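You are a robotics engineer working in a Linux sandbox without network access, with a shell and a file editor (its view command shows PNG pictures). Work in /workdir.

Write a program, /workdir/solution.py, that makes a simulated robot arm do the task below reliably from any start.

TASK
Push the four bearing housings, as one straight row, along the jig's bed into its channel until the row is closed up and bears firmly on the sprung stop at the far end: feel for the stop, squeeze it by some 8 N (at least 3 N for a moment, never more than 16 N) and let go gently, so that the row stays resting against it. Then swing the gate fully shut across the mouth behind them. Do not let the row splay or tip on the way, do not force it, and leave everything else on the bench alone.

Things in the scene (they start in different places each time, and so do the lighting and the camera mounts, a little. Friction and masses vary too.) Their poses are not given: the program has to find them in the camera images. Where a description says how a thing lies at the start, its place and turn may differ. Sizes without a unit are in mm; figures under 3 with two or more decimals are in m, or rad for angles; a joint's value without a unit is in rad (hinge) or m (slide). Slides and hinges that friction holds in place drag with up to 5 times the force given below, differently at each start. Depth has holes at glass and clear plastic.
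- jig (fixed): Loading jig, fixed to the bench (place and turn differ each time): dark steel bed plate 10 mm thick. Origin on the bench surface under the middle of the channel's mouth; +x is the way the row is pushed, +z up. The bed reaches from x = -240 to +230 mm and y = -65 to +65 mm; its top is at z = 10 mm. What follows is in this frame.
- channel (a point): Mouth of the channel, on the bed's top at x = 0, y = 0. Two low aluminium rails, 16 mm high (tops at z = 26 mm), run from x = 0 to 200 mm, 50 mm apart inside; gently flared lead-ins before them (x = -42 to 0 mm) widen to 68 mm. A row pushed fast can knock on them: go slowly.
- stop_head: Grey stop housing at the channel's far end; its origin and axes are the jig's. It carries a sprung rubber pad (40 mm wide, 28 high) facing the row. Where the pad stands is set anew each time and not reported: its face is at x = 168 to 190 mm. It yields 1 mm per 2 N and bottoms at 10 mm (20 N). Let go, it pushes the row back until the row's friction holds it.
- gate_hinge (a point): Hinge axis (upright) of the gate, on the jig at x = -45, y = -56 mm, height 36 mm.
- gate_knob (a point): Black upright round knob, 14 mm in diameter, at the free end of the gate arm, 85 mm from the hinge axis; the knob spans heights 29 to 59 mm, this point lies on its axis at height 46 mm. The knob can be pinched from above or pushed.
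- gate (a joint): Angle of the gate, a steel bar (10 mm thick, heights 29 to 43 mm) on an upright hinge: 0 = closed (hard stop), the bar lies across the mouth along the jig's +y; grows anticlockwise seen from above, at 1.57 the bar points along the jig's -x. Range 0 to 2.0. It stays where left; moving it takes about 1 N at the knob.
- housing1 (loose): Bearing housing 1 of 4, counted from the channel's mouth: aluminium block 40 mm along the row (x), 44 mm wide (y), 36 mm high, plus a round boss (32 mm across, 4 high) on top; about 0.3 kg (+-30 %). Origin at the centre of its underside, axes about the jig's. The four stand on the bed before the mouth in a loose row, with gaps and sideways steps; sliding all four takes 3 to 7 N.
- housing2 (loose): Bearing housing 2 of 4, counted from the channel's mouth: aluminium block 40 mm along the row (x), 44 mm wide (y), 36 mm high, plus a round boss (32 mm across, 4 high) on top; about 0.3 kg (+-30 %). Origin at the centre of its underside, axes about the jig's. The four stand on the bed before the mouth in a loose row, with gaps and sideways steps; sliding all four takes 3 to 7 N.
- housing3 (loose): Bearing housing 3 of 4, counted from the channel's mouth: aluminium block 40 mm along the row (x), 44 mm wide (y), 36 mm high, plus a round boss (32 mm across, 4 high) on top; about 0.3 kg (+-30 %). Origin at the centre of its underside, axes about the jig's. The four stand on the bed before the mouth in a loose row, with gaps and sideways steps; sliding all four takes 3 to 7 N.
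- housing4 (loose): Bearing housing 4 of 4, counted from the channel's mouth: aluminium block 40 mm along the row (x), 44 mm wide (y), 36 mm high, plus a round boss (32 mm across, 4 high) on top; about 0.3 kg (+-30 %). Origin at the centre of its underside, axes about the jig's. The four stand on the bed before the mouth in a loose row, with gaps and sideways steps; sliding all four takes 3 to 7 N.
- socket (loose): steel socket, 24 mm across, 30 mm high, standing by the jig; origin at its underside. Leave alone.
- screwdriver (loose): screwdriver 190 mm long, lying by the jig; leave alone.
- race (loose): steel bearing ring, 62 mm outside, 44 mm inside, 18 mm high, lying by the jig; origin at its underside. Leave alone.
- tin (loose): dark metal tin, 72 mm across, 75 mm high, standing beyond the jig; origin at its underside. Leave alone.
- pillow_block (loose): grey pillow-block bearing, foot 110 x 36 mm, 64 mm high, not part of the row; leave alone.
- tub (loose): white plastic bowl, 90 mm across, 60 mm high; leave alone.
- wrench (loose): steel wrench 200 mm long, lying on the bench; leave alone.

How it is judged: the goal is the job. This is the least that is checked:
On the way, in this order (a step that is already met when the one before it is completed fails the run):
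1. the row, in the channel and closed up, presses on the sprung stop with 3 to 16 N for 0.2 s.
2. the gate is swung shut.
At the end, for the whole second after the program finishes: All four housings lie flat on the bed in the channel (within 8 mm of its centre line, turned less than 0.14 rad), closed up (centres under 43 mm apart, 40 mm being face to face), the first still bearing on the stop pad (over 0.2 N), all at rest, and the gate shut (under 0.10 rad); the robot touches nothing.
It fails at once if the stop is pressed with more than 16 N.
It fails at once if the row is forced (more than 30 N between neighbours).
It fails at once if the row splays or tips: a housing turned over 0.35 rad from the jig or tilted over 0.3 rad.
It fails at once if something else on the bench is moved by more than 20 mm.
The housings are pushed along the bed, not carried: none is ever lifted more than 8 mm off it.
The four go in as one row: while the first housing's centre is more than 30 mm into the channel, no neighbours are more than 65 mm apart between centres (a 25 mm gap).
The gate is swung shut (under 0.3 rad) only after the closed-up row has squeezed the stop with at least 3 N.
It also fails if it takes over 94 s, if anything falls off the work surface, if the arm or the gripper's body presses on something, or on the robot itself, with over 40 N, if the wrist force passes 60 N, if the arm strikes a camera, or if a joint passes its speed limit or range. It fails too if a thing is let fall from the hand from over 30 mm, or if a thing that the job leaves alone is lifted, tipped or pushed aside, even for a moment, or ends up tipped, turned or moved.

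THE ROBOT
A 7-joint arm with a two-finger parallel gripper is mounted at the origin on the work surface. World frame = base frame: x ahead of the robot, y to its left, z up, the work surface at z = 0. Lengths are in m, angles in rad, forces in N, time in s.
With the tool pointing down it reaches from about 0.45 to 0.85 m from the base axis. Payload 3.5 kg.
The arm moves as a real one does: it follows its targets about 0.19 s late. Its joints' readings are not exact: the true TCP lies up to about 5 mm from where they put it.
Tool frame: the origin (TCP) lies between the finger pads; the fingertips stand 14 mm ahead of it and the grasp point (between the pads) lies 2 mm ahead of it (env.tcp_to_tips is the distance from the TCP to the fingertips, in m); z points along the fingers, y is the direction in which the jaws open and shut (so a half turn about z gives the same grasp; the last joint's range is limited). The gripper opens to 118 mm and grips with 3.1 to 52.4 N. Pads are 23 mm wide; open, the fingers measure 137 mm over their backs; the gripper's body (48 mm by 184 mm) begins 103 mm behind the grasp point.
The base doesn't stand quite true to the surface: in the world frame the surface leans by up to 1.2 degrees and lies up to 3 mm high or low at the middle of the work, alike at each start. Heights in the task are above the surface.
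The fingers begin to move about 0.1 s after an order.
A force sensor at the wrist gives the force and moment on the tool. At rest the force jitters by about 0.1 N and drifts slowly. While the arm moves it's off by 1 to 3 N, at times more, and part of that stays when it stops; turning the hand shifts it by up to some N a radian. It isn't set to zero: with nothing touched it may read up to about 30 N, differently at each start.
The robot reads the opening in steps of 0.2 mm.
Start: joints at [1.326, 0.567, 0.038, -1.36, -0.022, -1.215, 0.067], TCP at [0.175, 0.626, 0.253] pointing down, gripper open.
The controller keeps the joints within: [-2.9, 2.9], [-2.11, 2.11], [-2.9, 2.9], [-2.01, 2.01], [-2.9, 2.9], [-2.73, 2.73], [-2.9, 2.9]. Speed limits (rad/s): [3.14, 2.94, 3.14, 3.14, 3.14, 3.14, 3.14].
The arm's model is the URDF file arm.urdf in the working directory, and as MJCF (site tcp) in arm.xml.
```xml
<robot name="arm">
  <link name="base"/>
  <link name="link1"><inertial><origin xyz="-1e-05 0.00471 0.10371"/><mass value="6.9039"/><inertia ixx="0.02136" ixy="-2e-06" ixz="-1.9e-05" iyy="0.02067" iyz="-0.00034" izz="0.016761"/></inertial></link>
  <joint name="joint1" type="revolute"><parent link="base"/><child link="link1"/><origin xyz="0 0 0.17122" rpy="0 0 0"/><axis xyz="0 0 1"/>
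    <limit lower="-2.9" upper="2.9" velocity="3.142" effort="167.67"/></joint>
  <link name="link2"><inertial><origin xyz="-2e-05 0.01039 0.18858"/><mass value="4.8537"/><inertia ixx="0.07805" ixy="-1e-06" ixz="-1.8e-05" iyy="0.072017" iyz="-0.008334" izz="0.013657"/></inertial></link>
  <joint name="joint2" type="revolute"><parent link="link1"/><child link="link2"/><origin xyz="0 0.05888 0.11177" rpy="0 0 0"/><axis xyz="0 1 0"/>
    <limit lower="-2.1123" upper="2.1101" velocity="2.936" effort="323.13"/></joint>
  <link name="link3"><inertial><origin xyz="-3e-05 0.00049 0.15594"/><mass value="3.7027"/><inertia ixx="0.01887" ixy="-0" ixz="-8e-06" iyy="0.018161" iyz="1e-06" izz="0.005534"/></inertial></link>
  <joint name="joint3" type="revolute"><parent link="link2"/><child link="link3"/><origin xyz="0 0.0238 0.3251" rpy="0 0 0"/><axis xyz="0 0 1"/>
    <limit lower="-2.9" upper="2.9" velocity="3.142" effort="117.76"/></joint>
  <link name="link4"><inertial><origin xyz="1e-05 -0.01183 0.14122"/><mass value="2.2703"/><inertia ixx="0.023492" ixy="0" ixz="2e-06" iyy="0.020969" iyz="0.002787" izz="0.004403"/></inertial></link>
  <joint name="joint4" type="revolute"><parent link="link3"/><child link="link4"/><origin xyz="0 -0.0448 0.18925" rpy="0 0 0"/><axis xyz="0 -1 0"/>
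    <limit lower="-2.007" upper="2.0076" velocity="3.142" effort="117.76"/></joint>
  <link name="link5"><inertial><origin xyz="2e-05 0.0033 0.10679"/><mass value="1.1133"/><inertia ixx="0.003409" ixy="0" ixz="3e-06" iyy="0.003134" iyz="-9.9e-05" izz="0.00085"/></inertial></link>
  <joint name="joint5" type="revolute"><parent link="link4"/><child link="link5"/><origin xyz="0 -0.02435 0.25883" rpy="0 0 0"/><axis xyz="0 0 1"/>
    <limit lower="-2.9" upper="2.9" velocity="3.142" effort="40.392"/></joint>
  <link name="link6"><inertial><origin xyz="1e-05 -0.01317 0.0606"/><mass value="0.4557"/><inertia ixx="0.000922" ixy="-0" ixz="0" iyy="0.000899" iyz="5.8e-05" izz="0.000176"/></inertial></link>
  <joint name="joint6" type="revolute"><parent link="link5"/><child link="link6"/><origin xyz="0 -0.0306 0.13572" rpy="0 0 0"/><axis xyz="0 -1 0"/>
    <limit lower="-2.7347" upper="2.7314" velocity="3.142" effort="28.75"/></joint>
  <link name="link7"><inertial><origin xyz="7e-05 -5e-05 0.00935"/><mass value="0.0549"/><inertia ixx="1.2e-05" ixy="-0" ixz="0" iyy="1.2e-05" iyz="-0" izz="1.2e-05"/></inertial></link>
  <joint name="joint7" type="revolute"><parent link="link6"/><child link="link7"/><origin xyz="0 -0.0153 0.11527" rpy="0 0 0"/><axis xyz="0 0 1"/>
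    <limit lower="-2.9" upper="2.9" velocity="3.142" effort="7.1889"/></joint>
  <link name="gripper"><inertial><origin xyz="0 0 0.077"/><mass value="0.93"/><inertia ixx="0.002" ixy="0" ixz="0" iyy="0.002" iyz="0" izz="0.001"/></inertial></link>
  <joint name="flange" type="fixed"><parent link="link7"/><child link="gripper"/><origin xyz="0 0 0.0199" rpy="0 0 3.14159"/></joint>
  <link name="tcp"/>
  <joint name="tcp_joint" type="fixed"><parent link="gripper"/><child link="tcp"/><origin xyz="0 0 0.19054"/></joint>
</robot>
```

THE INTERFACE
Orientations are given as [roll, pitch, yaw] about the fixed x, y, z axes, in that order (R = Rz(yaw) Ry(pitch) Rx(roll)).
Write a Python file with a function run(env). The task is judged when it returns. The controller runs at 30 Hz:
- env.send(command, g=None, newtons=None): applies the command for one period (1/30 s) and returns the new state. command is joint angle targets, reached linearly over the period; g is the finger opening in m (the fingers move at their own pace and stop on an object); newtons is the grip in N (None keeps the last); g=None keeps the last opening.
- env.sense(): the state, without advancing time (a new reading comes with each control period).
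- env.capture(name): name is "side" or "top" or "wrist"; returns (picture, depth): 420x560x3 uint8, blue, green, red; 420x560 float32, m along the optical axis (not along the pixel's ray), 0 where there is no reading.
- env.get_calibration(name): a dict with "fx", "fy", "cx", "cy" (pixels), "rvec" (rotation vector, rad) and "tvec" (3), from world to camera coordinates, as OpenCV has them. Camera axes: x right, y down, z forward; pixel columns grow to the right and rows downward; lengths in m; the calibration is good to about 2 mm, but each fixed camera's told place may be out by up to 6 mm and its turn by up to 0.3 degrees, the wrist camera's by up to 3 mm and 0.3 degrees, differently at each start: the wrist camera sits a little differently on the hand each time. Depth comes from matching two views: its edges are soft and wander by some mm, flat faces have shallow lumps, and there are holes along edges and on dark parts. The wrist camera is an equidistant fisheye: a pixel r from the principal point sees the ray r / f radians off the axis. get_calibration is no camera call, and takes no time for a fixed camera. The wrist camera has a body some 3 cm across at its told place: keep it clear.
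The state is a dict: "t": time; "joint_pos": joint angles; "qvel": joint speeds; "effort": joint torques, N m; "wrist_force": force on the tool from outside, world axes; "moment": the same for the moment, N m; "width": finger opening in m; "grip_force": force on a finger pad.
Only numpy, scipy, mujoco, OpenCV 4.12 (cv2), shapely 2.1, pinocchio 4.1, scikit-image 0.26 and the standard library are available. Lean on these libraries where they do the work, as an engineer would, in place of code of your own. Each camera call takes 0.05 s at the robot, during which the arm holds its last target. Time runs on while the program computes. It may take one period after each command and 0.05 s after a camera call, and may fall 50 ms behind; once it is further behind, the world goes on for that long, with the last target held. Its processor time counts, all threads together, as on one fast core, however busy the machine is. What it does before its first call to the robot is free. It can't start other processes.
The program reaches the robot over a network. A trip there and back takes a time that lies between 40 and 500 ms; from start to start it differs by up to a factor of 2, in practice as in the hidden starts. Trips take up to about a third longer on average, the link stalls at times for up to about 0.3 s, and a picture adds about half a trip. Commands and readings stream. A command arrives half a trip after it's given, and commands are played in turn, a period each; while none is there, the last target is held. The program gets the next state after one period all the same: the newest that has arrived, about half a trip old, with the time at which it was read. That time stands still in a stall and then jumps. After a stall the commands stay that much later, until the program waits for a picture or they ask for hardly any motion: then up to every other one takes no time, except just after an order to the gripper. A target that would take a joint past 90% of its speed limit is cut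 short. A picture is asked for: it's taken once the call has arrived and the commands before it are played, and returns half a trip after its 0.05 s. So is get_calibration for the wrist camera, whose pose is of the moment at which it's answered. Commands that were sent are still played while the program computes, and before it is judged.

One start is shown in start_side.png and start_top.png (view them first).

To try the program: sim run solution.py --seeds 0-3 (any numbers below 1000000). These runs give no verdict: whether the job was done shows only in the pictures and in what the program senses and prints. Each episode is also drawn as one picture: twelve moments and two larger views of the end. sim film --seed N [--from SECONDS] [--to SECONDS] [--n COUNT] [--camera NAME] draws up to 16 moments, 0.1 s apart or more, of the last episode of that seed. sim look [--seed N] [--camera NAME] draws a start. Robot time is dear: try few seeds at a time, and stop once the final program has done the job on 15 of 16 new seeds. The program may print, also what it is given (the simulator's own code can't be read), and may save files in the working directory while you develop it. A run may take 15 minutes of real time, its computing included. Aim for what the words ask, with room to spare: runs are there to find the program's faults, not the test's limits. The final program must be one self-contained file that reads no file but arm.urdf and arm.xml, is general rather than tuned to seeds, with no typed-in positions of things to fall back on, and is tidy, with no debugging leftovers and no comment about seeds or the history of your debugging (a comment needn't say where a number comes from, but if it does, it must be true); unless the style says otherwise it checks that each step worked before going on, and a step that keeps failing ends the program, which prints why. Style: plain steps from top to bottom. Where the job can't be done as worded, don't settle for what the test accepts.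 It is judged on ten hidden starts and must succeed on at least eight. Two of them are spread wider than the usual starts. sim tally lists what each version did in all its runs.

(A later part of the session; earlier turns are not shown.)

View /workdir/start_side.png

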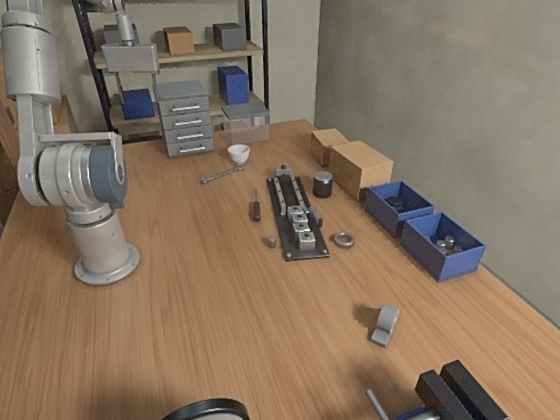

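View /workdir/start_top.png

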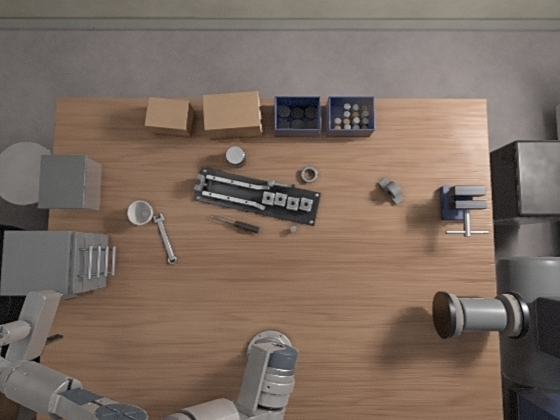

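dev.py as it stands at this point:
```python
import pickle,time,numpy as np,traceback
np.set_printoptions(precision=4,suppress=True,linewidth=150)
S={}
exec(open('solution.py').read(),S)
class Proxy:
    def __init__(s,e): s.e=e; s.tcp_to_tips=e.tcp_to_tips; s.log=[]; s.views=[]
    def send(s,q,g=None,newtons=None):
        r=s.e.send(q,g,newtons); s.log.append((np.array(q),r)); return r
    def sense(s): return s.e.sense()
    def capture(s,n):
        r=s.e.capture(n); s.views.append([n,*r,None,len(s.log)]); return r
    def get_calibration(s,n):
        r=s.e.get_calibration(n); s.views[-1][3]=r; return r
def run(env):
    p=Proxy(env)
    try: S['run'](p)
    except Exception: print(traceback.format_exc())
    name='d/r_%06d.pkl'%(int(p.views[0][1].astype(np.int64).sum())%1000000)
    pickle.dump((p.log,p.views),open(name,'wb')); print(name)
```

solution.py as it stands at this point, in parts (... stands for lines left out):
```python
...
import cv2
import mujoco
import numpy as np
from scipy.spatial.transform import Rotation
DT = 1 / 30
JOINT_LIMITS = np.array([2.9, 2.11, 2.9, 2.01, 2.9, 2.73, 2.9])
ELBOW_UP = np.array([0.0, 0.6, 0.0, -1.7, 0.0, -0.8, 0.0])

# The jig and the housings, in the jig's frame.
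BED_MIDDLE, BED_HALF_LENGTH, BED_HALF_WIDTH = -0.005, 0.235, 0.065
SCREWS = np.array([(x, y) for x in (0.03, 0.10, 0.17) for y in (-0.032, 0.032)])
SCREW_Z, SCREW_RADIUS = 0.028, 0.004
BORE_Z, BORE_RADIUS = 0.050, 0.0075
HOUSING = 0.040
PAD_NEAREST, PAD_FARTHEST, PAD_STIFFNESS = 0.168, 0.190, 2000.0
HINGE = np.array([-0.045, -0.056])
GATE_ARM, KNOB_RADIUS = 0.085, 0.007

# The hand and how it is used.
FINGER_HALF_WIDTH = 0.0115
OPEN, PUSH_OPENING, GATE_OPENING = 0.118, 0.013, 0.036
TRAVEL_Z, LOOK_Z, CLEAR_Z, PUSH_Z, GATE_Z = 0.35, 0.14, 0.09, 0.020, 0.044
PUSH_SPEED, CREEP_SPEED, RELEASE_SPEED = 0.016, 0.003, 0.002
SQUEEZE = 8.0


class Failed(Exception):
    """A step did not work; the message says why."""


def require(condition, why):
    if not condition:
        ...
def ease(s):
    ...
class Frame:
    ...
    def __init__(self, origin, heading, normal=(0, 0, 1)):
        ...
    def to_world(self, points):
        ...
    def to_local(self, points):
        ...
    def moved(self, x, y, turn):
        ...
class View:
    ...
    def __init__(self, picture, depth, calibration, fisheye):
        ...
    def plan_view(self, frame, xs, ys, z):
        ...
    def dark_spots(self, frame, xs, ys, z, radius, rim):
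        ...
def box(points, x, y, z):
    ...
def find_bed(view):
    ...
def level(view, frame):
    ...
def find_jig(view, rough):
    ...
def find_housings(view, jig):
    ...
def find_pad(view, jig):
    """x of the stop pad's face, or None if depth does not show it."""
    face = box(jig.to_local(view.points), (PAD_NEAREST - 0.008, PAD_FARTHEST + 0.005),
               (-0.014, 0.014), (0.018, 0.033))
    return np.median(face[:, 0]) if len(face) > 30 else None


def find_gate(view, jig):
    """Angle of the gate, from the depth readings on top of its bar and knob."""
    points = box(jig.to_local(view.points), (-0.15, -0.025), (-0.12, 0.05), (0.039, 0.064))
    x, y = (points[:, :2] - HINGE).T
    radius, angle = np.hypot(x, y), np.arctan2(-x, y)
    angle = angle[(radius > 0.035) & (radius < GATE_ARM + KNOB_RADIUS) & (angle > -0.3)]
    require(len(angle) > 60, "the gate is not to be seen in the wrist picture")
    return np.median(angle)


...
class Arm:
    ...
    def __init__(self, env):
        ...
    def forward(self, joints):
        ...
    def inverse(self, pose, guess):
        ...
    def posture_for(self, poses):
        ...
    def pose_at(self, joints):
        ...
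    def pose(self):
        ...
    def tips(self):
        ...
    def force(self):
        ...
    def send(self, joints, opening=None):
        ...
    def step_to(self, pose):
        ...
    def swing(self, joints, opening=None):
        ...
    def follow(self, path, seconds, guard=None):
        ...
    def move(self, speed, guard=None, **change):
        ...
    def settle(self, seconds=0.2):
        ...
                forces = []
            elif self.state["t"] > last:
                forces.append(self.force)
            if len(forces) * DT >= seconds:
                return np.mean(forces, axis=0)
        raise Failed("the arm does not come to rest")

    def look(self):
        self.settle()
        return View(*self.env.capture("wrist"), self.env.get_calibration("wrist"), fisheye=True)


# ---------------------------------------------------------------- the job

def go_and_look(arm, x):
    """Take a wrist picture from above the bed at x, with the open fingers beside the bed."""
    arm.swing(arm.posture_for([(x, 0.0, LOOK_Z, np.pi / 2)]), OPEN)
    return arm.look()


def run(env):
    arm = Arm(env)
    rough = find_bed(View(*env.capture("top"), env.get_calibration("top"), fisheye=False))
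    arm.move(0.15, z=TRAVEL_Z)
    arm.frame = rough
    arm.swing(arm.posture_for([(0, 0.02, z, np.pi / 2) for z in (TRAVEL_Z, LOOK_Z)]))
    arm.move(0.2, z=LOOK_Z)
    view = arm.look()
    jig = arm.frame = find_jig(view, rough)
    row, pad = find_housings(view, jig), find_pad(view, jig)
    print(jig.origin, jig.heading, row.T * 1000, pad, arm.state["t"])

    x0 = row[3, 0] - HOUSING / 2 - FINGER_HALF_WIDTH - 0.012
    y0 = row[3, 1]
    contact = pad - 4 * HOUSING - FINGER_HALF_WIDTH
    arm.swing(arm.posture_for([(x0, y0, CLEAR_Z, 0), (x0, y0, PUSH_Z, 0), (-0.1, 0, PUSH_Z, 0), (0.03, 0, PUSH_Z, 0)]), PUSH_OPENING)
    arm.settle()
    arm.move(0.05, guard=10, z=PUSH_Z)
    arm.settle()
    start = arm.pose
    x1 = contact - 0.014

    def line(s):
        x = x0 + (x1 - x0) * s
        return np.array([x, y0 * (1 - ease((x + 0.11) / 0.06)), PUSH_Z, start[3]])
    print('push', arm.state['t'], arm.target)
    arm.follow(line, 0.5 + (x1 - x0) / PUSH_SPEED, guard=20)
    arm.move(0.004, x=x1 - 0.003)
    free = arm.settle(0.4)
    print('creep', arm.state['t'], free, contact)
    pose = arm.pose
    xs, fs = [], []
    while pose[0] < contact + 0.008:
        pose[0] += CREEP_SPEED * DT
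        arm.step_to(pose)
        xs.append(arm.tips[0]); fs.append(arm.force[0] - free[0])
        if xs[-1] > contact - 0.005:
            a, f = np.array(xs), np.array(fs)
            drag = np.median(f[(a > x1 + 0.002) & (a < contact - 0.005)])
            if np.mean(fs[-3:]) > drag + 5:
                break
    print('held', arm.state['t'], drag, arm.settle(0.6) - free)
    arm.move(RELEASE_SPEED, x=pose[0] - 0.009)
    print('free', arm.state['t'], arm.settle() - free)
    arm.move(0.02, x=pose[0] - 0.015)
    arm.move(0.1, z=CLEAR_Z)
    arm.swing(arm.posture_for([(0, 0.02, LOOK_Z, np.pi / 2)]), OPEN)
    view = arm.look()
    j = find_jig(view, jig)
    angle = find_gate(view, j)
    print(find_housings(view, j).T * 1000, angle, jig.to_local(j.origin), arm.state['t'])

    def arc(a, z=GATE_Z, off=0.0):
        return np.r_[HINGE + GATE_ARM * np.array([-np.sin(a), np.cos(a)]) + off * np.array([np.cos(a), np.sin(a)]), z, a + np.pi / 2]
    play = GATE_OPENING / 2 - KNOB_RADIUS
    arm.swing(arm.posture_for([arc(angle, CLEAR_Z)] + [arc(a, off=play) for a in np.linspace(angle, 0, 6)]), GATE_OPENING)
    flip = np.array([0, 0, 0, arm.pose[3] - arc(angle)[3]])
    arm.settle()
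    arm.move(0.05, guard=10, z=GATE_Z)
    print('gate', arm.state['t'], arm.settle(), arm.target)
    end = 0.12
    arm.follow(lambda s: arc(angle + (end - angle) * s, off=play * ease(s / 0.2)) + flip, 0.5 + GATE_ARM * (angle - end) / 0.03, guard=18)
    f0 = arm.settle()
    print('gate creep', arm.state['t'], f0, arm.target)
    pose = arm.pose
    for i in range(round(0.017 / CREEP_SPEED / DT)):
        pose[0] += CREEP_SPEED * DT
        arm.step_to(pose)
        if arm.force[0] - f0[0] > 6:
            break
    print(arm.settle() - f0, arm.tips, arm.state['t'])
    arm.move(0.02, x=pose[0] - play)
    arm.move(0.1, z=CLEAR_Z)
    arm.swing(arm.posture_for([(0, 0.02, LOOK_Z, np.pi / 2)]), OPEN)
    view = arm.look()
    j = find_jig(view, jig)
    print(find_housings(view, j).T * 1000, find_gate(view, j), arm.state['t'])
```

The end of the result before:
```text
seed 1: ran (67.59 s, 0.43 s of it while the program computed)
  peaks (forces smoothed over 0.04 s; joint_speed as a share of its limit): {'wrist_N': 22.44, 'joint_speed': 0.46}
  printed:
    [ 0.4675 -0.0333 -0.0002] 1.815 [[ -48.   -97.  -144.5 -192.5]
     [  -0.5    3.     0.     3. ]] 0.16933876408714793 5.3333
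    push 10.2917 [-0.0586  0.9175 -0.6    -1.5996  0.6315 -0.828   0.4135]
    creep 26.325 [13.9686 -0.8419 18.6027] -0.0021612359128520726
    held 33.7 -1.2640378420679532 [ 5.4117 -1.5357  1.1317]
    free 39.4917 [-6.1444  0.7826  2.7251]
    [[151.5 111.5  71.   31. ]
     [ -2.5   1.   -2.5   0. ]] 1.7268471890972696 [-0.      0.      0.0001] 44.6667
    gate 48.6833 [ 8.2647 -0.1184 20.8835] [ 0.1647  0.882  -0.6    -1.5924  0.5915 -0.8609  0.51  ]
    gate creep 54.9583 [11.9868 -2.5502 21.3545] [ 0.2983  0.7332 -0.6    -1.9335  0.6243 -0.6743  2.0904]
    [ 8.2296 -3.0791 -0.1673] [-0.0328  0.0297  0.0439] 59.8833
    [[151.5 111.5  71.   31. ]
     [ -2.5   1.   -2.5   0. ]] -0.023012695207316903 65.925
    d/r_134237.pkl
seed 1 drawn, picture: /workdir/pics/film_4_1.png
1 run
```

```bash
cd /workdir; cat > plot.py <<'E'
import sys,pickle,numpy as np,cv2
exec(open('solution.py').read())
class E:
    tcp_to_tips=.014
    def sense(s): return {'joint_pos':np.zeros(7)}
def load(f):
    log,views=pickle.load(open(f,'rb'))
    r=find_bed(View(*views[0][1:4],False));j=find_jig(View(*views[1][1:4],True),r)
    a=Arm(E());a.frame=j
    t=np.array([s['t'] for q,s in log]);C=np.array([a.pose_at(q) for q,s in log]);M=np.array([a.pose_at(s['joint_pos']) for q,s in log]);F=np.array([-s['wrist_force']@j.axes for q,s in log])
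    return t,C,M,F,j,views
def panel(x,ys,title,w=1500,h=300,xl=None):
    im=np.full((h,w,3),255,np.uint8);lo=min(y.min() for y in ys);hi=max(y.max() for y in ys);x0,x1=xl or (x.min(),x.max())
    def tick(a,b):
        s=10**np.floor(np.log10((b-a)/4+1e-9));s*=5 if (b-a)/s>25 else 2 if (b-a)/s>12 else 1;return np.arange(np.ceil(a/s)*s,b,s)
    X=lambda v:50+(v-x0)/(x1-x0)*(w-60);Y=lambda v:h-20-(v-lo)/(hi-lo+1e-9)*(h-40)
    for v in tick(x0,x1): cv2.line(im,(int(X(v)),0),(int(X(v)),h),(225,)*3);cv2.putText(im,'%g'%round(v,4),(int(X(v)),h-5),0,.4,(0,0,0))
    for v in tick(lo,hi): cv2.line(im,(0,int(Y(v))),(w,int(Y(v))),(225,)*3);cv2.putText(im,'%g'%round(v,4),(2,int(Y(v))),0,.4,(0,0,0))
    for y,c in zip(ys,[(0,0,220),(0,150,0),(220,0,0),(0,0,0)]): cv2.polylines(im,[np.c_[X(x),Y(y)].astype(np.int32)],False,c)
    cv2.putText(im,title,(60,14),0,.5,(0,0,0));return im
if __name__=='__main__':
    t,C,M,F,j,v=load(sys.argv[1])
    low=np.nonzero(C[:,2]<.0205)[0];i0=low[0]+15;F=F-F[i0:i0+8].mean(0);k=slice(i0,low[-1])
    g=np.nonzero((abs(C[:,2]-GATE_Z)<.0003)&(np.arange(len(t))>low[-1]+60))[0]
    n=np.nonzero((M[:,0]>M[k,0].max()-.022)&(C[:,2]<.0205))[0]
    ps=[panel(t[k],F[k].T,'F xyz(rgb) vs t'),panel(t[k],((C-M)[k,:3]*1000).T,'cmd-meas mm',h=200),panel(M[n,0]*1000,[F[n,0]],'Fx vs x')]
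    if len(g)>30: ps+=[panel(t[g],F[g].T,'gate F'),panel(M[g[-200:],0]*1000,[F[g[-200:],0]],'gate Fx vs x',h=200)]
    cv2.imwrite('m.png',np.vstack(ps))
E
python3 plot.py d/r_134237.pkl
```

View /workdir/m.png

View /workdir/pics/film_4_1.png

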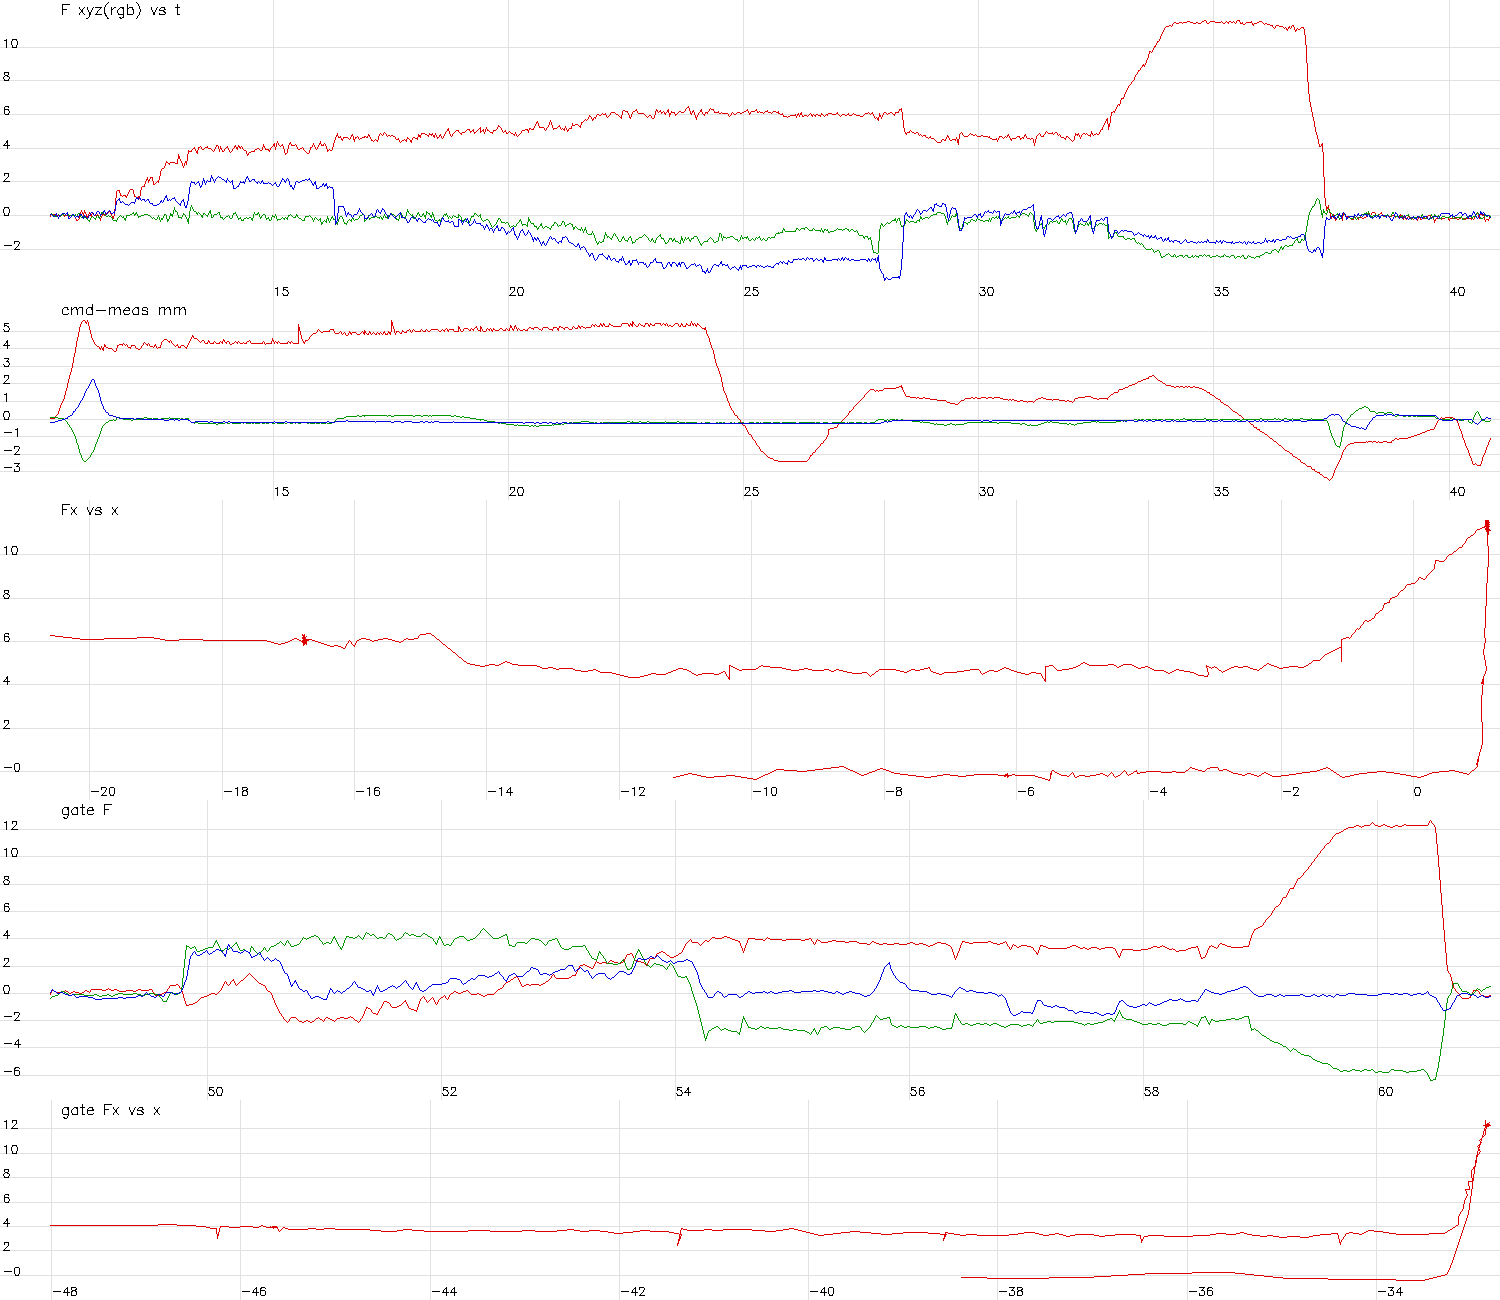

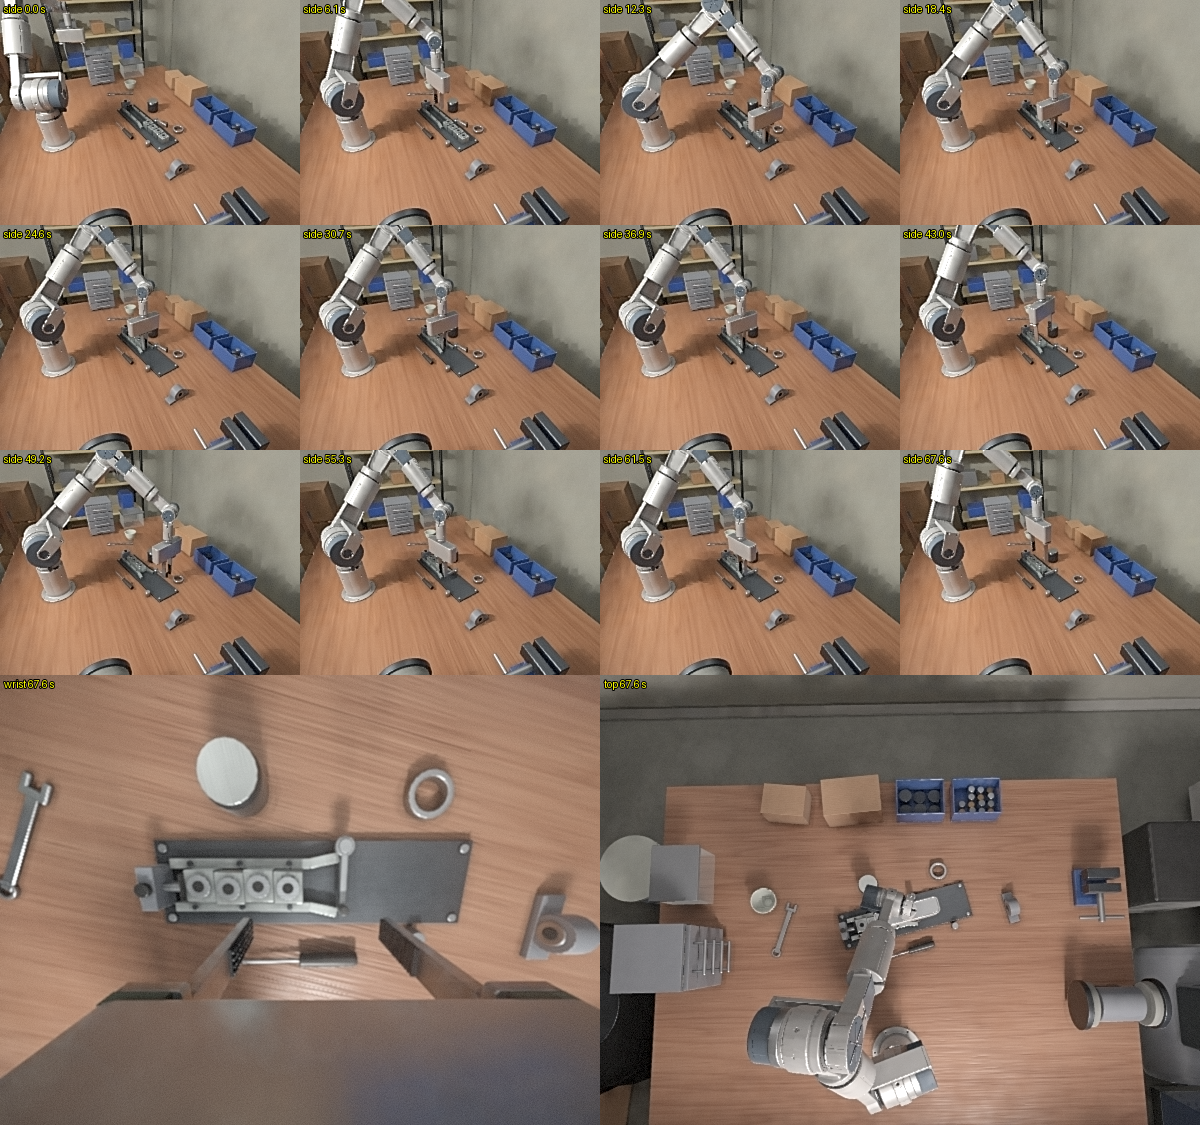

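```bash
cd /workdir; python3 - <<'E'
s=open('solution.py').read()
s=s[:s.index('# ---------------------------------------------------------------- the job')]
s=s.replace('''OPEN, PUSH_OPENING, GATE_OPENING = 0.118, 0.013, 0.036
TRAVEL_Z, LOOK_Z, CLEAR_Z, PUSH_Z, GATE_Z = 0.35, 0.14, 0.09, 0.020, 0.044
PUSH_SPEED, CREEP_SPEED, RELEASE_SPEED = 0.016, 0.003, 0.002
SQUEEZE = 8.0
''','''OPEN, PUSH_OPENING, GATE_OPENING = 0.118, 0.013, 0.036
TRAVEL_Z, LOOK_Z, CLEAR_Z, PUSH_Z, GATE_Z = 0.35, 0.14, 0.10, 0.020, 0.044
PUSH_SPEED, GATE_SPEED, CREEP_SPEED = 0.016, 0.035, 0.003
CREEP_DISTANCE = 0.010
SQUEEZE, GATE_PRESS = 8.0, 5.0
''')
s=s.replace('''HOUSING = 0.040
''','''HOUSING, LEAST_ROW_DRAG = 0.040, 3.0
''')
s=s.replace('''    """x of the stop pad's face, or None if depth does not show it."""''','''    """Least and greatest x of the stop pad's face: all its range if depth does not show it."""''')
s=s.replace('''    return np.median(face[:, 0]) if len(face) > 30 else None''','''    return (np.median(face[:, 0]),) * 2 if len(face) > 30 else (PAD_NEAREST, PAD_FARTHEST)''')
s=s.replace('''    """Angle of the gate, from the depth readings on top of its bar and knob."""''','''    """Angle of the gate, from depth on top of its bar and knob; the row must be out of its sweep."""''')
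s=s.replace('''    def look(self):
''','''    def press(self, goal, limit, least_drag=-np.inf):
        """Creep along +x until the force stands goal above the drag, and hold it there.

        The drag is what was felt a little way back, so that drift and changing friction drop out.
        Returns the force above the drag and the stiffness of what was met.
        """
        pose, rise, last = self.pose, 0.0, None
        places, forces = np.empty(0), np.empty(0)
        while rise < goal - 0.5:
            require(pose[0] < limit, "nothing was felt where the stop should be")
            # Readings come late: slow down as the force builds, and stand still while the link stalls.
            if self.state["t"] != last:
                last = self.state["t"]
                places, forces = np.append(places, self.tips[0]), np.append(forces, self.force[0])
                behind = places < max(places[-1] - 0.0055, places[0] + 0.002)
                drag = max(np.median(forces[behind][-30:]), least_drag)
                rise = np.median(forces[-5:]) - drag
                pose[0] += CREEP_SPEED * np.clip(1 - rise / goal, 0.25, 1) * DT
            self.step_to(pose)
        rising = np.nonzero(forces < drag + 0.3 * goal)[0].max(initial=0)
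        stiffness = (forces[-1] - forces[rising]) / max(places[-1] - places[rising], 1e-5)
        return self.settle(0.6)[0] - drag, stiffness

    def look(self):
''')
s+='''# ---------------------------------------------------------------- the job

def attempt(name, step, tries=2):
    """Run a step, again if it fails; the last failure ends the job."""
    for _ in range(tries):
        try:
            return step()
        except Failed as failure:
            print(f"{name}: {failure}")
    raise Failed(f"{name} failed {tries} times")


def withdraw(arm):
    """If the hand is down, back it off what it was pushing, gently at first, and raise it."""
    x, _, z, _ = arm.pose
    if z < CLEAR_Z - 0.005:
        arm.move(CREEP_SPEED, x=x - 0.009)
        arm.move(0.02, x=x - 0.014)
        arm.move(0.12, z=CLEAR_Z)


def lower_hand(arm, path, opening):
    """Bring the hand down to the first pose of a path; returns the force it feels there."""
    above = np.r_[path[0][:2], CLEAR_Z, path[0][3]]
    arm.swing(arm.posture_for([above, *path]), opening)
    arm.settle()
    require(abs(arm.state["width"] - opening) < 0.004, "the fingers did not take up their opening")
    arm.move(0.05, guard=10, z=path[0][2])
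    return arm.settle()


def push_row(arm, last_housing, pad):
    """Push the row in with the edges of both fingers, squeeze the stop and let go."""
    start_x, start_y = last_housing - [HOUSING / 2 + FINGER_HALF_WIDTH + 0.012, 0]
    earliest, latest = np.array(pad) - 4 * HOUSING - FINGER_HALF_WIDTH
    end_x = max(earliest - CREEP_DISTANCE, start_x)

    def line(s):
        """Steers the last housing onto the centre line just before the lead-ins would."""
        x = start_x + (end_x - start_x) * s
        return np.array([x, start_y * (1 - ease((x + 0.11) / 0.06)), PUSH_Z, 0.0])

    try:
        free = lower_hand(arm, [line(s) for s in np.linspace(0, 1, 4)] + [(latest + 0.014, 0, PUSH_Z, 0)],
                          PUSH_OPENING)
        half_turn = [0, 0, 0, arm.pose[3]]
        arm.follow(lambda s: line(s) + half_turn, 0.5 + (end_x - start_x) / PUSH_SPEED, guard=18)
        squeeze, stiffness = arm.press(SQUEEZE, latest + 0.014, free[0] + LEAST_ROW_DRAG)
    finally:
        withdraw(arm)
    print(f"squeezed the stop with {squeeze:.1f} N; it gave 1 mm per {stiffness / 1000:.1f} N")
    require(stiffness < 4 * PAD_STIFFNESS, "the row met something hard, not the sprung stop")


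def check_row(row, pad):
    spacing, depth = -np.diff(row[:, 0]).min(), row[0, 0] + HOUSING / 2 - pad[0]
    print(f"row: centres up to {spacing * 1000:.1f} mm apart, {depth * 1000:.1f} mm into the pad")
    require(spacing < HOUSING + 0.002, "the row is not closed up")
    require(abs(row[:, 1]).max() < 0.006, "the row is off the channel's centre line")
    require(depth > -0.001, "the row is short of the stop")


def swing_gate(arm, angle):
    """Straddle the knob and sweep it round with the trailing finger's pad onto the hard stop."""
    play = GATE_OPENING / 2 - KNOB_RADIUS
    end = min(CREEP_DISTANCE / GATE_ARM, angle)

    def arc(s):
        a = angle + (end - angle) * s
        outward, forward = np.array([-np.sin(a), np.cos(a)]), np.array([np.cos(a), np.sin(a)])
        return np.r_[HINGE + GATE_ARM * outward + play * ease(s / 0.2) * forward, GATE_Z, a + np.pi / 2]

    try:
        lower_hand(arm, [arc(s) for s in np.linspace(0, 1, 6)], GATE_OPENING)
        half_turn = [0, 0, 0, arm.pose[3] - arc(0)[3]]
        arm.follow(lambda s: arc(s) + half_turn, 1.0 + GATE_ARM * (angle - end) / GATE_SPEED, guard=18)
        force, _ = arm.press(GATE_PRESS, HINGE[0] + play + CREEP_DISTANCE)
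    finally:
        withdraw(arm)
    print(f"pressed the gate onto its stop with {force:.1f} N")


def run(env):
    arm = Arm(env)

    def find_roughly():
        return find_bed(View(*env.capture("top"), env.get_calibration("top"), fisheye=False))

    def survey():
        view = arm.look()
        jig = find_jig(view, rough)
        return jig, find_housings(view, jig), find_pad(view, jig)

    def inspect():
        arm.swing(lookout, OPEN)
        return arm.look()

    def load_row():
        try:
            push_row(arm, row[-1], pad)
        finally:
            view = inspect()
            row[:] = find_housings(view, jig)
        check_row(row, pad)
        return view

    def shut_gate():
        nonlocal view
        try:
            swing_gate(arm, find_gate(view, jig))
        finally:
            view = inspect()
        angle = find_gate(view, jig)
        print(f"gate at {angle:.2f} rad")
        require(angle < 0.06, "the gate is not shut")

    try:
        # 1. Find the jig from above, rise over the clutter and go there.
        rough = attempt("finding the jig", find_roughly)
        arm.move(0.15, z=TRAVEL_Z)
        arm.frame = rough
        arm.swing(arm.posture_for([(0, 0.025, z, np.pi / 2) for z in (TRAVEL_Z, LOOK_Z)]), OPEN)
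        arm.move(0.2, z=LOOK_Z)
        lookout = arm.target

        # 2. Measure the jig, the housings and the pad with the wrist camera.
        jig, row, pad = attempt("measuring the jig", survey)
        arm.frame = jig

        # 3. Push the row onto the stop, and see that it rests there.
        view = attempt("loading the row", load_row)

        # 4. Shut the gate, and see that it is shut and the row is still in place.
        attempt("shutting the gate", shut_gate)
        check_row(find_housings(view, jig), pad)
        print("done")
    except Failed as failure:
        print(f"stopped: {failure}")
'''
open('solution.py','w').write(s)
E
cat > diag.py <<'E'
import sys,glob,os
exec(open('plot.py').read().split("if __name__")[0])
np.set_printoptions(precision=1,suppress=True,linewidth=170)
def yaw(v,j,c):
    g=np.arange(-.03,.0301,.0005);im=cv2.GaussianBlur(v.plan_view(j,c[0]+g,c[1]+g,.046).mean(2),(0,0),1.5)
    gy,gx=np.gradient(im);X,Y=np.meshgrid(g,g);m=(np.hypot(X,Y)>.0185)&(abs(X)<.022)&(abs(Y)<.024);z=(gx+1j*gy)[m]
    return np.angle((z**4/abs(z+1e-6)**2).sum())/4
ims=[]
for f in sys.argv[1:]:
    t,C,M,F,j,vs=load(f);log=pickle.load(open(f,'rb'))[0];Q=np.array([q for q,s in log])
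    V=[View(*v[1:4],True) for v in vs[1:]]
    face=box(j.to_local(V[0].points),(.16,.195),(-.014,.014),(.018,.033))
    i=np.nonzero(C[:,2]<.0205)[0];k=i[len(i)//2];lag=(C[k,0]-M[k,0])/PUSH_SPEED
    print(f,'jig %.3f %.3f %.2f'%(*j.origin[:2],j.heading),'T %.1f lag %.2f'%(t[-1],lag),'pad %.1f n=%d'%(np.median(face[:,0])*1000,len(face)),'margin %.2f q3 %.2f'%((JOINT_LIMITS-abs(Q)).min(),Q[:,2].min()))
    F0=F-F[i[0]+15:i[0]+22].mean(0);e=i[np.argmax(M[i,0])];pre=i[(M[i,0]<M[e,0]-.006)&(i<e)]
    print('   push Fx max %.1f |Fy| %.1f Fz %.1f..%.1f  peak %.1f drag %.1f; tip at max vs pad %.1f'%(F0[pre,0].max(),abs(F0[pre,1]).max(),F0[pre,2].min(),F0[pre,2].max(),F0[i,0].max(),np.median(F0[pre[-30:],0]),(M[e,0]+.1715-np.median(face[:,0]))*1000))
    row=[]
    for v in (V[0],V[-1]):
        h=find_housings(v,j);print('   x',h[:,0]*1000,'y',h[:,1]*1000,'yaw(crad)',np.array([yaw(v,j,c) for c in h])*100)
        row.append(v.plan_view(j,np.arange(-.25,.25,.0007),np.arange(.075,-.11,-.0007),.046).astype(np.uint8))
    ims.append(np.hstack(row))
cv2.imwrite('m.png',np.vstack(ims))
E
sim run dev.py --seeds 2-5 | tee o.txt; python3 diag.py $(grep -o 'd/r_.*pkl' o.txt)
```

View /workdir/m.png

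```text
seed 2: ran (69.3 s, 0.31 s of it while the program computed)
  peaks (forces smoothed over 0.04 s; joint_speed as a share of its limit): {'wrist_N': 20.89, 'joint_speed': 0.43}
  printed:
    squeezed the stop with 7.9 N; it gave 1 mm per 2.5 N
    row: centres up to 40.5 mm apart, 2.0 mm into the pad
    pressed the gate onto its stop with 5.6 N
    gate at 0.00 rad
    row: centres up to 40.5 mm apart, 2.0 mm into the pad
    done
    d/r_711281.pkl
seed 3: ran (67.21 s, 0.31 s of it while the program computed)
  peaks (forces smoothed over 0.04 s; joint_speed as a share of its limit): {'wrist_N': 22.61, 'joint_speed': 0.43}
  printed:
    squeezed the stop with 7.9 N; it gave 1 mm per 2.0 N
    row: centres up to 40.5 mm apart, 2.6 mm into the pad
    pressed the gate onto its stop with 7.2 N
    gate at -0.01 rad
    row: centres up to 40.5 mm apart, 3.1 mm into the pad
    done
    d/r_416103.pkl
seed 4: ran (67.14 s, 0.3 s of it while the program computed)
  peaks (forces smoothed over 0.04 s; joint_speed as a share of its limit): {'wrist_N': 19.0, 'joint_speed': 0.43}
  printed:
    squeezed the stop with 7.9 N; it gave 1 mm per 2.6 N
    row: centres up to 40.5 mm apart, 1.9 mm into the pad
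    pressed the gate onto its stop with 6.1 N
    gate at -0.00 rad
    row: centres up to 40.5 mm apart, 1.9 mm into the pad
    done
    d/r_845713.pkl
seed 5: ran (68.84 s, 0.33 s of it while the program computed)
  peaks (forces smoothed over 0.04 s; joint_speed as a share of its limit): {'wrist_N': 21.17, 'joint_speed': 0.45}
  printed:
    squeezed the stop with 7.9 N; it gave 1 mm per 2.5 N
    row: centres up to 40.0 mm apart, 1.9 mm into the pad
    pressed the gate onto its stop with 5.6 N
    gate at -0.02 rad
    row: centres up to 40.0 mm apart, 1.9 mm into the pad
    done
    d/r_033578.pkl
seed 2 drawn, picture: /workdir/pics/film_8_2.png
seed 3 drawn, picture: /workdir/pics/film_8_3.png
seed 4 drawn, picture: /workdir/pics/film_8_4.png
seed 5 drawn, picture: /workdir/pics/film_8_5.png
4 run
d/r_711281.pkl jig 0.519 0.075 1.35 T 67.7 lag 0.40 pad 183.5 n=171 margin 0.08 q3 -0.45
   push Fx max 6.2 |Fy| 0.6 Fz -4.0..2.3  peak 13.8 drag 5.7; tip at max vs pad 6.2
   x [ -48.   -96.  -145.5 -195. ] y [ 3.   1.5  2.  -0.5] yaw(crad) [-7.  -1.9  1.5  4. ]
   x [165.5 125.   84.5  44. ] y [ 2.5  0.5  1.  -2.5] yaw(crad) [-0.6 -1.1 -3.5 -1.2]
d/r_416103.pkl jig 0.512 -0.068 1.61 T 65.5 lag 0.46 pad 170.4 n=190 margin 0.10 q3 -0.30
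   push Fx max 5.2 |Fy| 1.9 Fz -1.2..1.9  peak 12.2 drag 4.1; tip at max vs pad 7.2
   x [ -49.   -97.5 -143.  -193. ] y [ 0.  -0.5  5.5 -4. ] yaw(crad) [-4.7 -0.2  2.2 -3.8]
   x [153.5 113.   73.   32.5] y [-1.  -2.   3.5 -0.5] yaw(crad) [ 0.4  0.6 -1.7 -1.3]
d/r_845713.pkl jig 0.525 0.148 1.35 T 65.6 lag 0.36 pad 179.1 n=162 margin 0.09 q3 -0.45
   push Fx max 7.2 |Fy| 1.9 Fz -4.4..0.9  peak 14.5 drag 6.5; tip at max vs pad 5.8
   x [ -47.5  -96.  -142.5 -192.5] y [-1.   4.5 -1.   2.5] yaw(crad) [-4.8 -1.5  4.4  0.8]
   x [161.  121.   80.5  40.5] y [-1.5  3.  -2.5  1. ] yaw(crad) [-0.1 -2.3 -1.4 -0.1]
d/r_033578.pkl jig 0.489 0.123 1.45 T 67.2 lag 0.34 pad 174.6 n=153 margin 0.07 q3 -0.60
   push Fx max 5.1 |Fy| 0.7 Fz -2.9..2.2  peak 12.6 drag 4.6; tip at max vs pad 8.3
   x [ -48.5  -92.5 -141.  -192.5] y [-1.  2.  4.  1.] yaw(crad) [-6.5 -0.8  0.3  4.8]
   x [156.5 116.5  76.5  36.5] y [-2.5 -0.5  1.  -2.5] yaw(crad) [-1.6 -1.1 -3.8  1. ]
```

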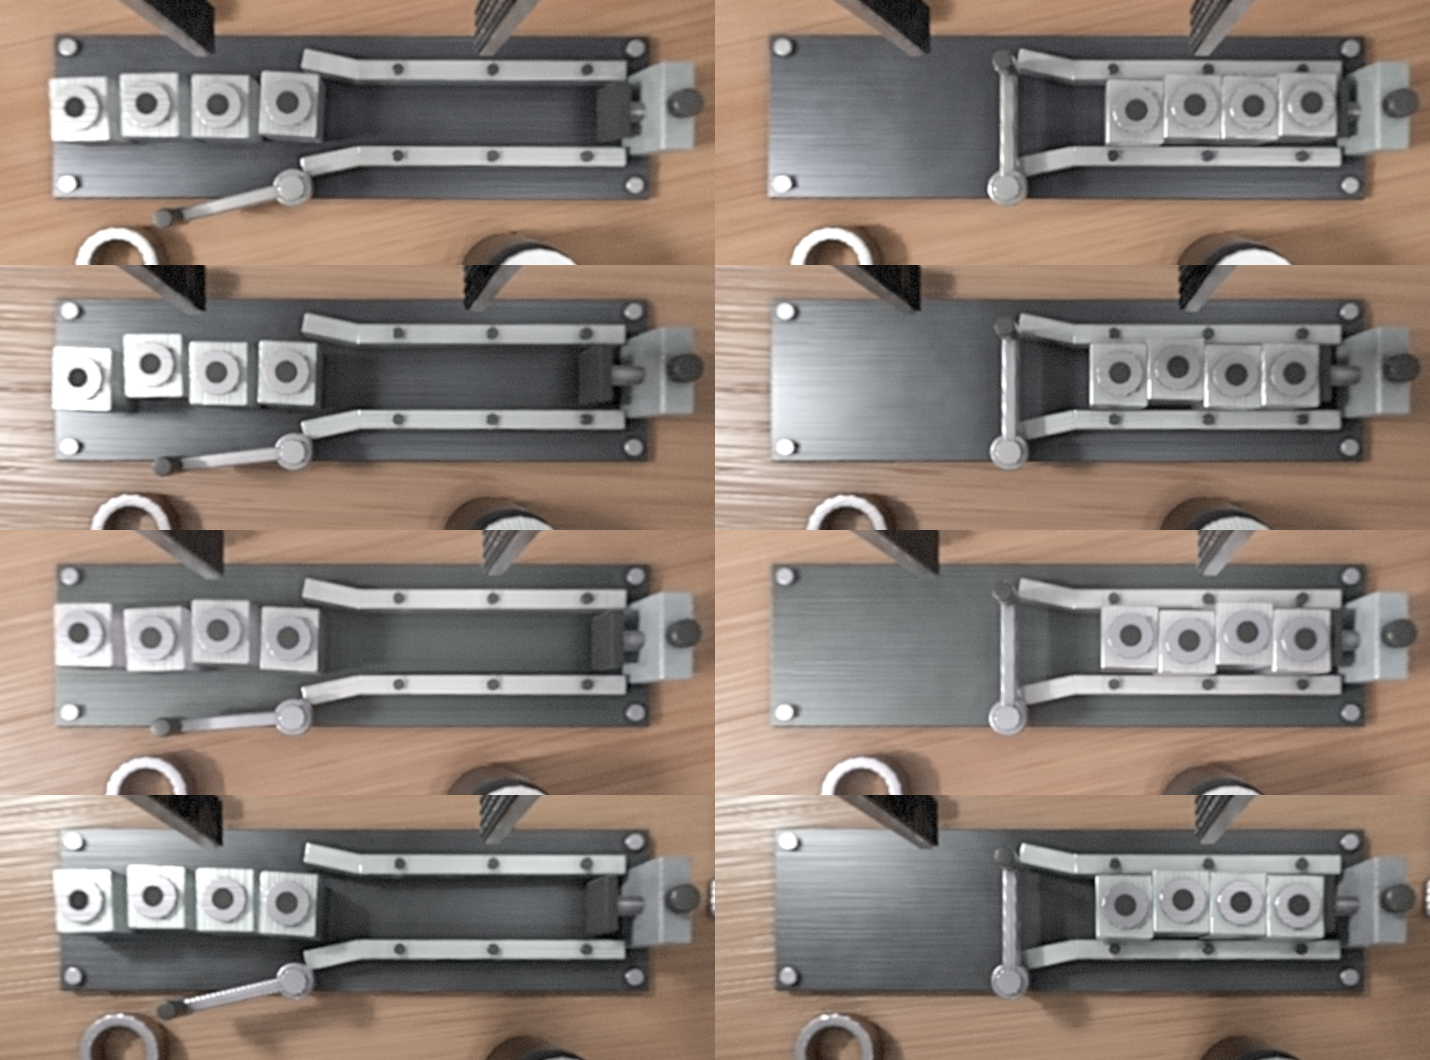

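```bash
cd /workdir; cat > dev2.py <<'E'
exec(open('dev.py').read())
A=S['Arm'];op=A.press;opf=A.posture_for;ofp=S['find_pad'];G={}
def fp(v,j): G['pad']=ofp(v,j);return G['pad']
S['find_pad']=fp
def pf(s,poses):
    q=opf(s,poses)
    if len(poses)==6 and abs(s.pose_at(q)[3])>2: q[6]-=np.pi
    return q
A.posture_for=pf
def pr(s,goal,*a):
    r=op(s,goal,*a)
    if goal>6:
        v=s.look();j=s.frame
        def pk(sp,xs,ys,p,w):
            m=(abs(xs-p[0])<w)[None]&(abs(ys-p[1])<w)[:,None];b,a=np.unravel_index(np.argmax(sp*m),sp.shape);return xs[a],ys[b],sp[b,a]
        xs,ys=np.arange(0,.16,.00025),np.arange(-.05,.05,.00025)
        sc=v.dark_spots(j,xs,ys,.028,.004,.002);bo=v.dark_spots(j,xs,ys,.05,.0075,.004)
        P=np.array([pk(sc,xs,ys,p,.008) for p in S['SCREWS'][:4]]);off=(P[:,0]-S['SCREWS'][:4,0]);print('screws',off*1000,P[:,2])
        B=np.array([pk(bo,xs,ys,(G['pad'][0]-d+.004,0),.012) for d in (.1,.06)]);print('compression mm',(B[:,0]+[.1,.06]-off[2:].mean()-G['pad'][0])*1000,B[:,2])
        S['cv2'].imwrite('hold.png',v.picture)
    return r
A.press=pr
def nogate(*a): raise SystemError('skip gate')
S['swing_gate']=nogate
E
sim run dev2.py --seeds 2-3 | grep -v '^ *File\|^      ' | tee o2.txt
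cat > fx.py <<'E'
exec(open('plot.py').read().split("if __name__")[0])
ps=[]
for f in sys.argv[1:]:
    t,C,M,F,j,v=load(f);low=np.nonzero(C[:,2]<.0205)[0];F=F-F[low[0]+15:low[0]+23].mean(0)
    n=low[M[low,0]>M[low,0].max()-.012];ps.append(panel(M[n,0]*1000,F[n].T,f,w=750,h=400))
cv2.imwrite('m.png',np.vstack([np.hstack(ps[i:i+2]) for i in range(0,len(ps),2)]))
E
python3 fx.py $(grep -o 'd/r_.*pkl' o.txt)
```

View /workdir/m.png

View /workdir/hold.png

```text
seed 2: ran (48.29 s, 0.4 s of it while the program computed)
  peaks (forces smoothed over 0.04 s; joint_speed as a share of its limit): {'wrist_N': 20.26, 'joint_speed': 0.44}
  printed:
    screws [-0.5   0.25  0.75  1.  ] [0.8107 0.8715 0.8312 0.7763]
    compression mm [1.9175 2.9175] [0.9608 0.9624]
    squeezed the stop with 7.8 N; it gave 1 mm per 2.5 N
    row: centres up to 40.5 mm apart, 1.5 mm into the pad
    Traceback (most recent call last):
    SystemError: skip gate
    
    d/r_711281.pkl
seed 3: ran (47.43 s, 0.43 s of it while the program computed)
  peaks (forces smoothed over 0.04 s; joint_speed as a share of its limit): {'wrist_N': 22.4, 'joint_speed': 0.43}
  printed:
    screws [2.75 3.   3.5  3.25] [0.8422 0.8382 0.733  0.8615]
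    compression mm [3.2609 3.7609] [0.9454 0.949 ]
    squeezed the stop with 8.0 N; it gave 1 mm per 2.1 N
    row: centres up to 40.5 mm apart, 2.6 mm into the pad
    Traceback (most recent call last):
    SystemError: skip gate
    
    d/r_416103.pkl
seed 2 drawn, picture: /workdir/pics/film_10_2.png
seed 3 drawn, picture: /workdir/pics/film_10_3.png
2 run
```

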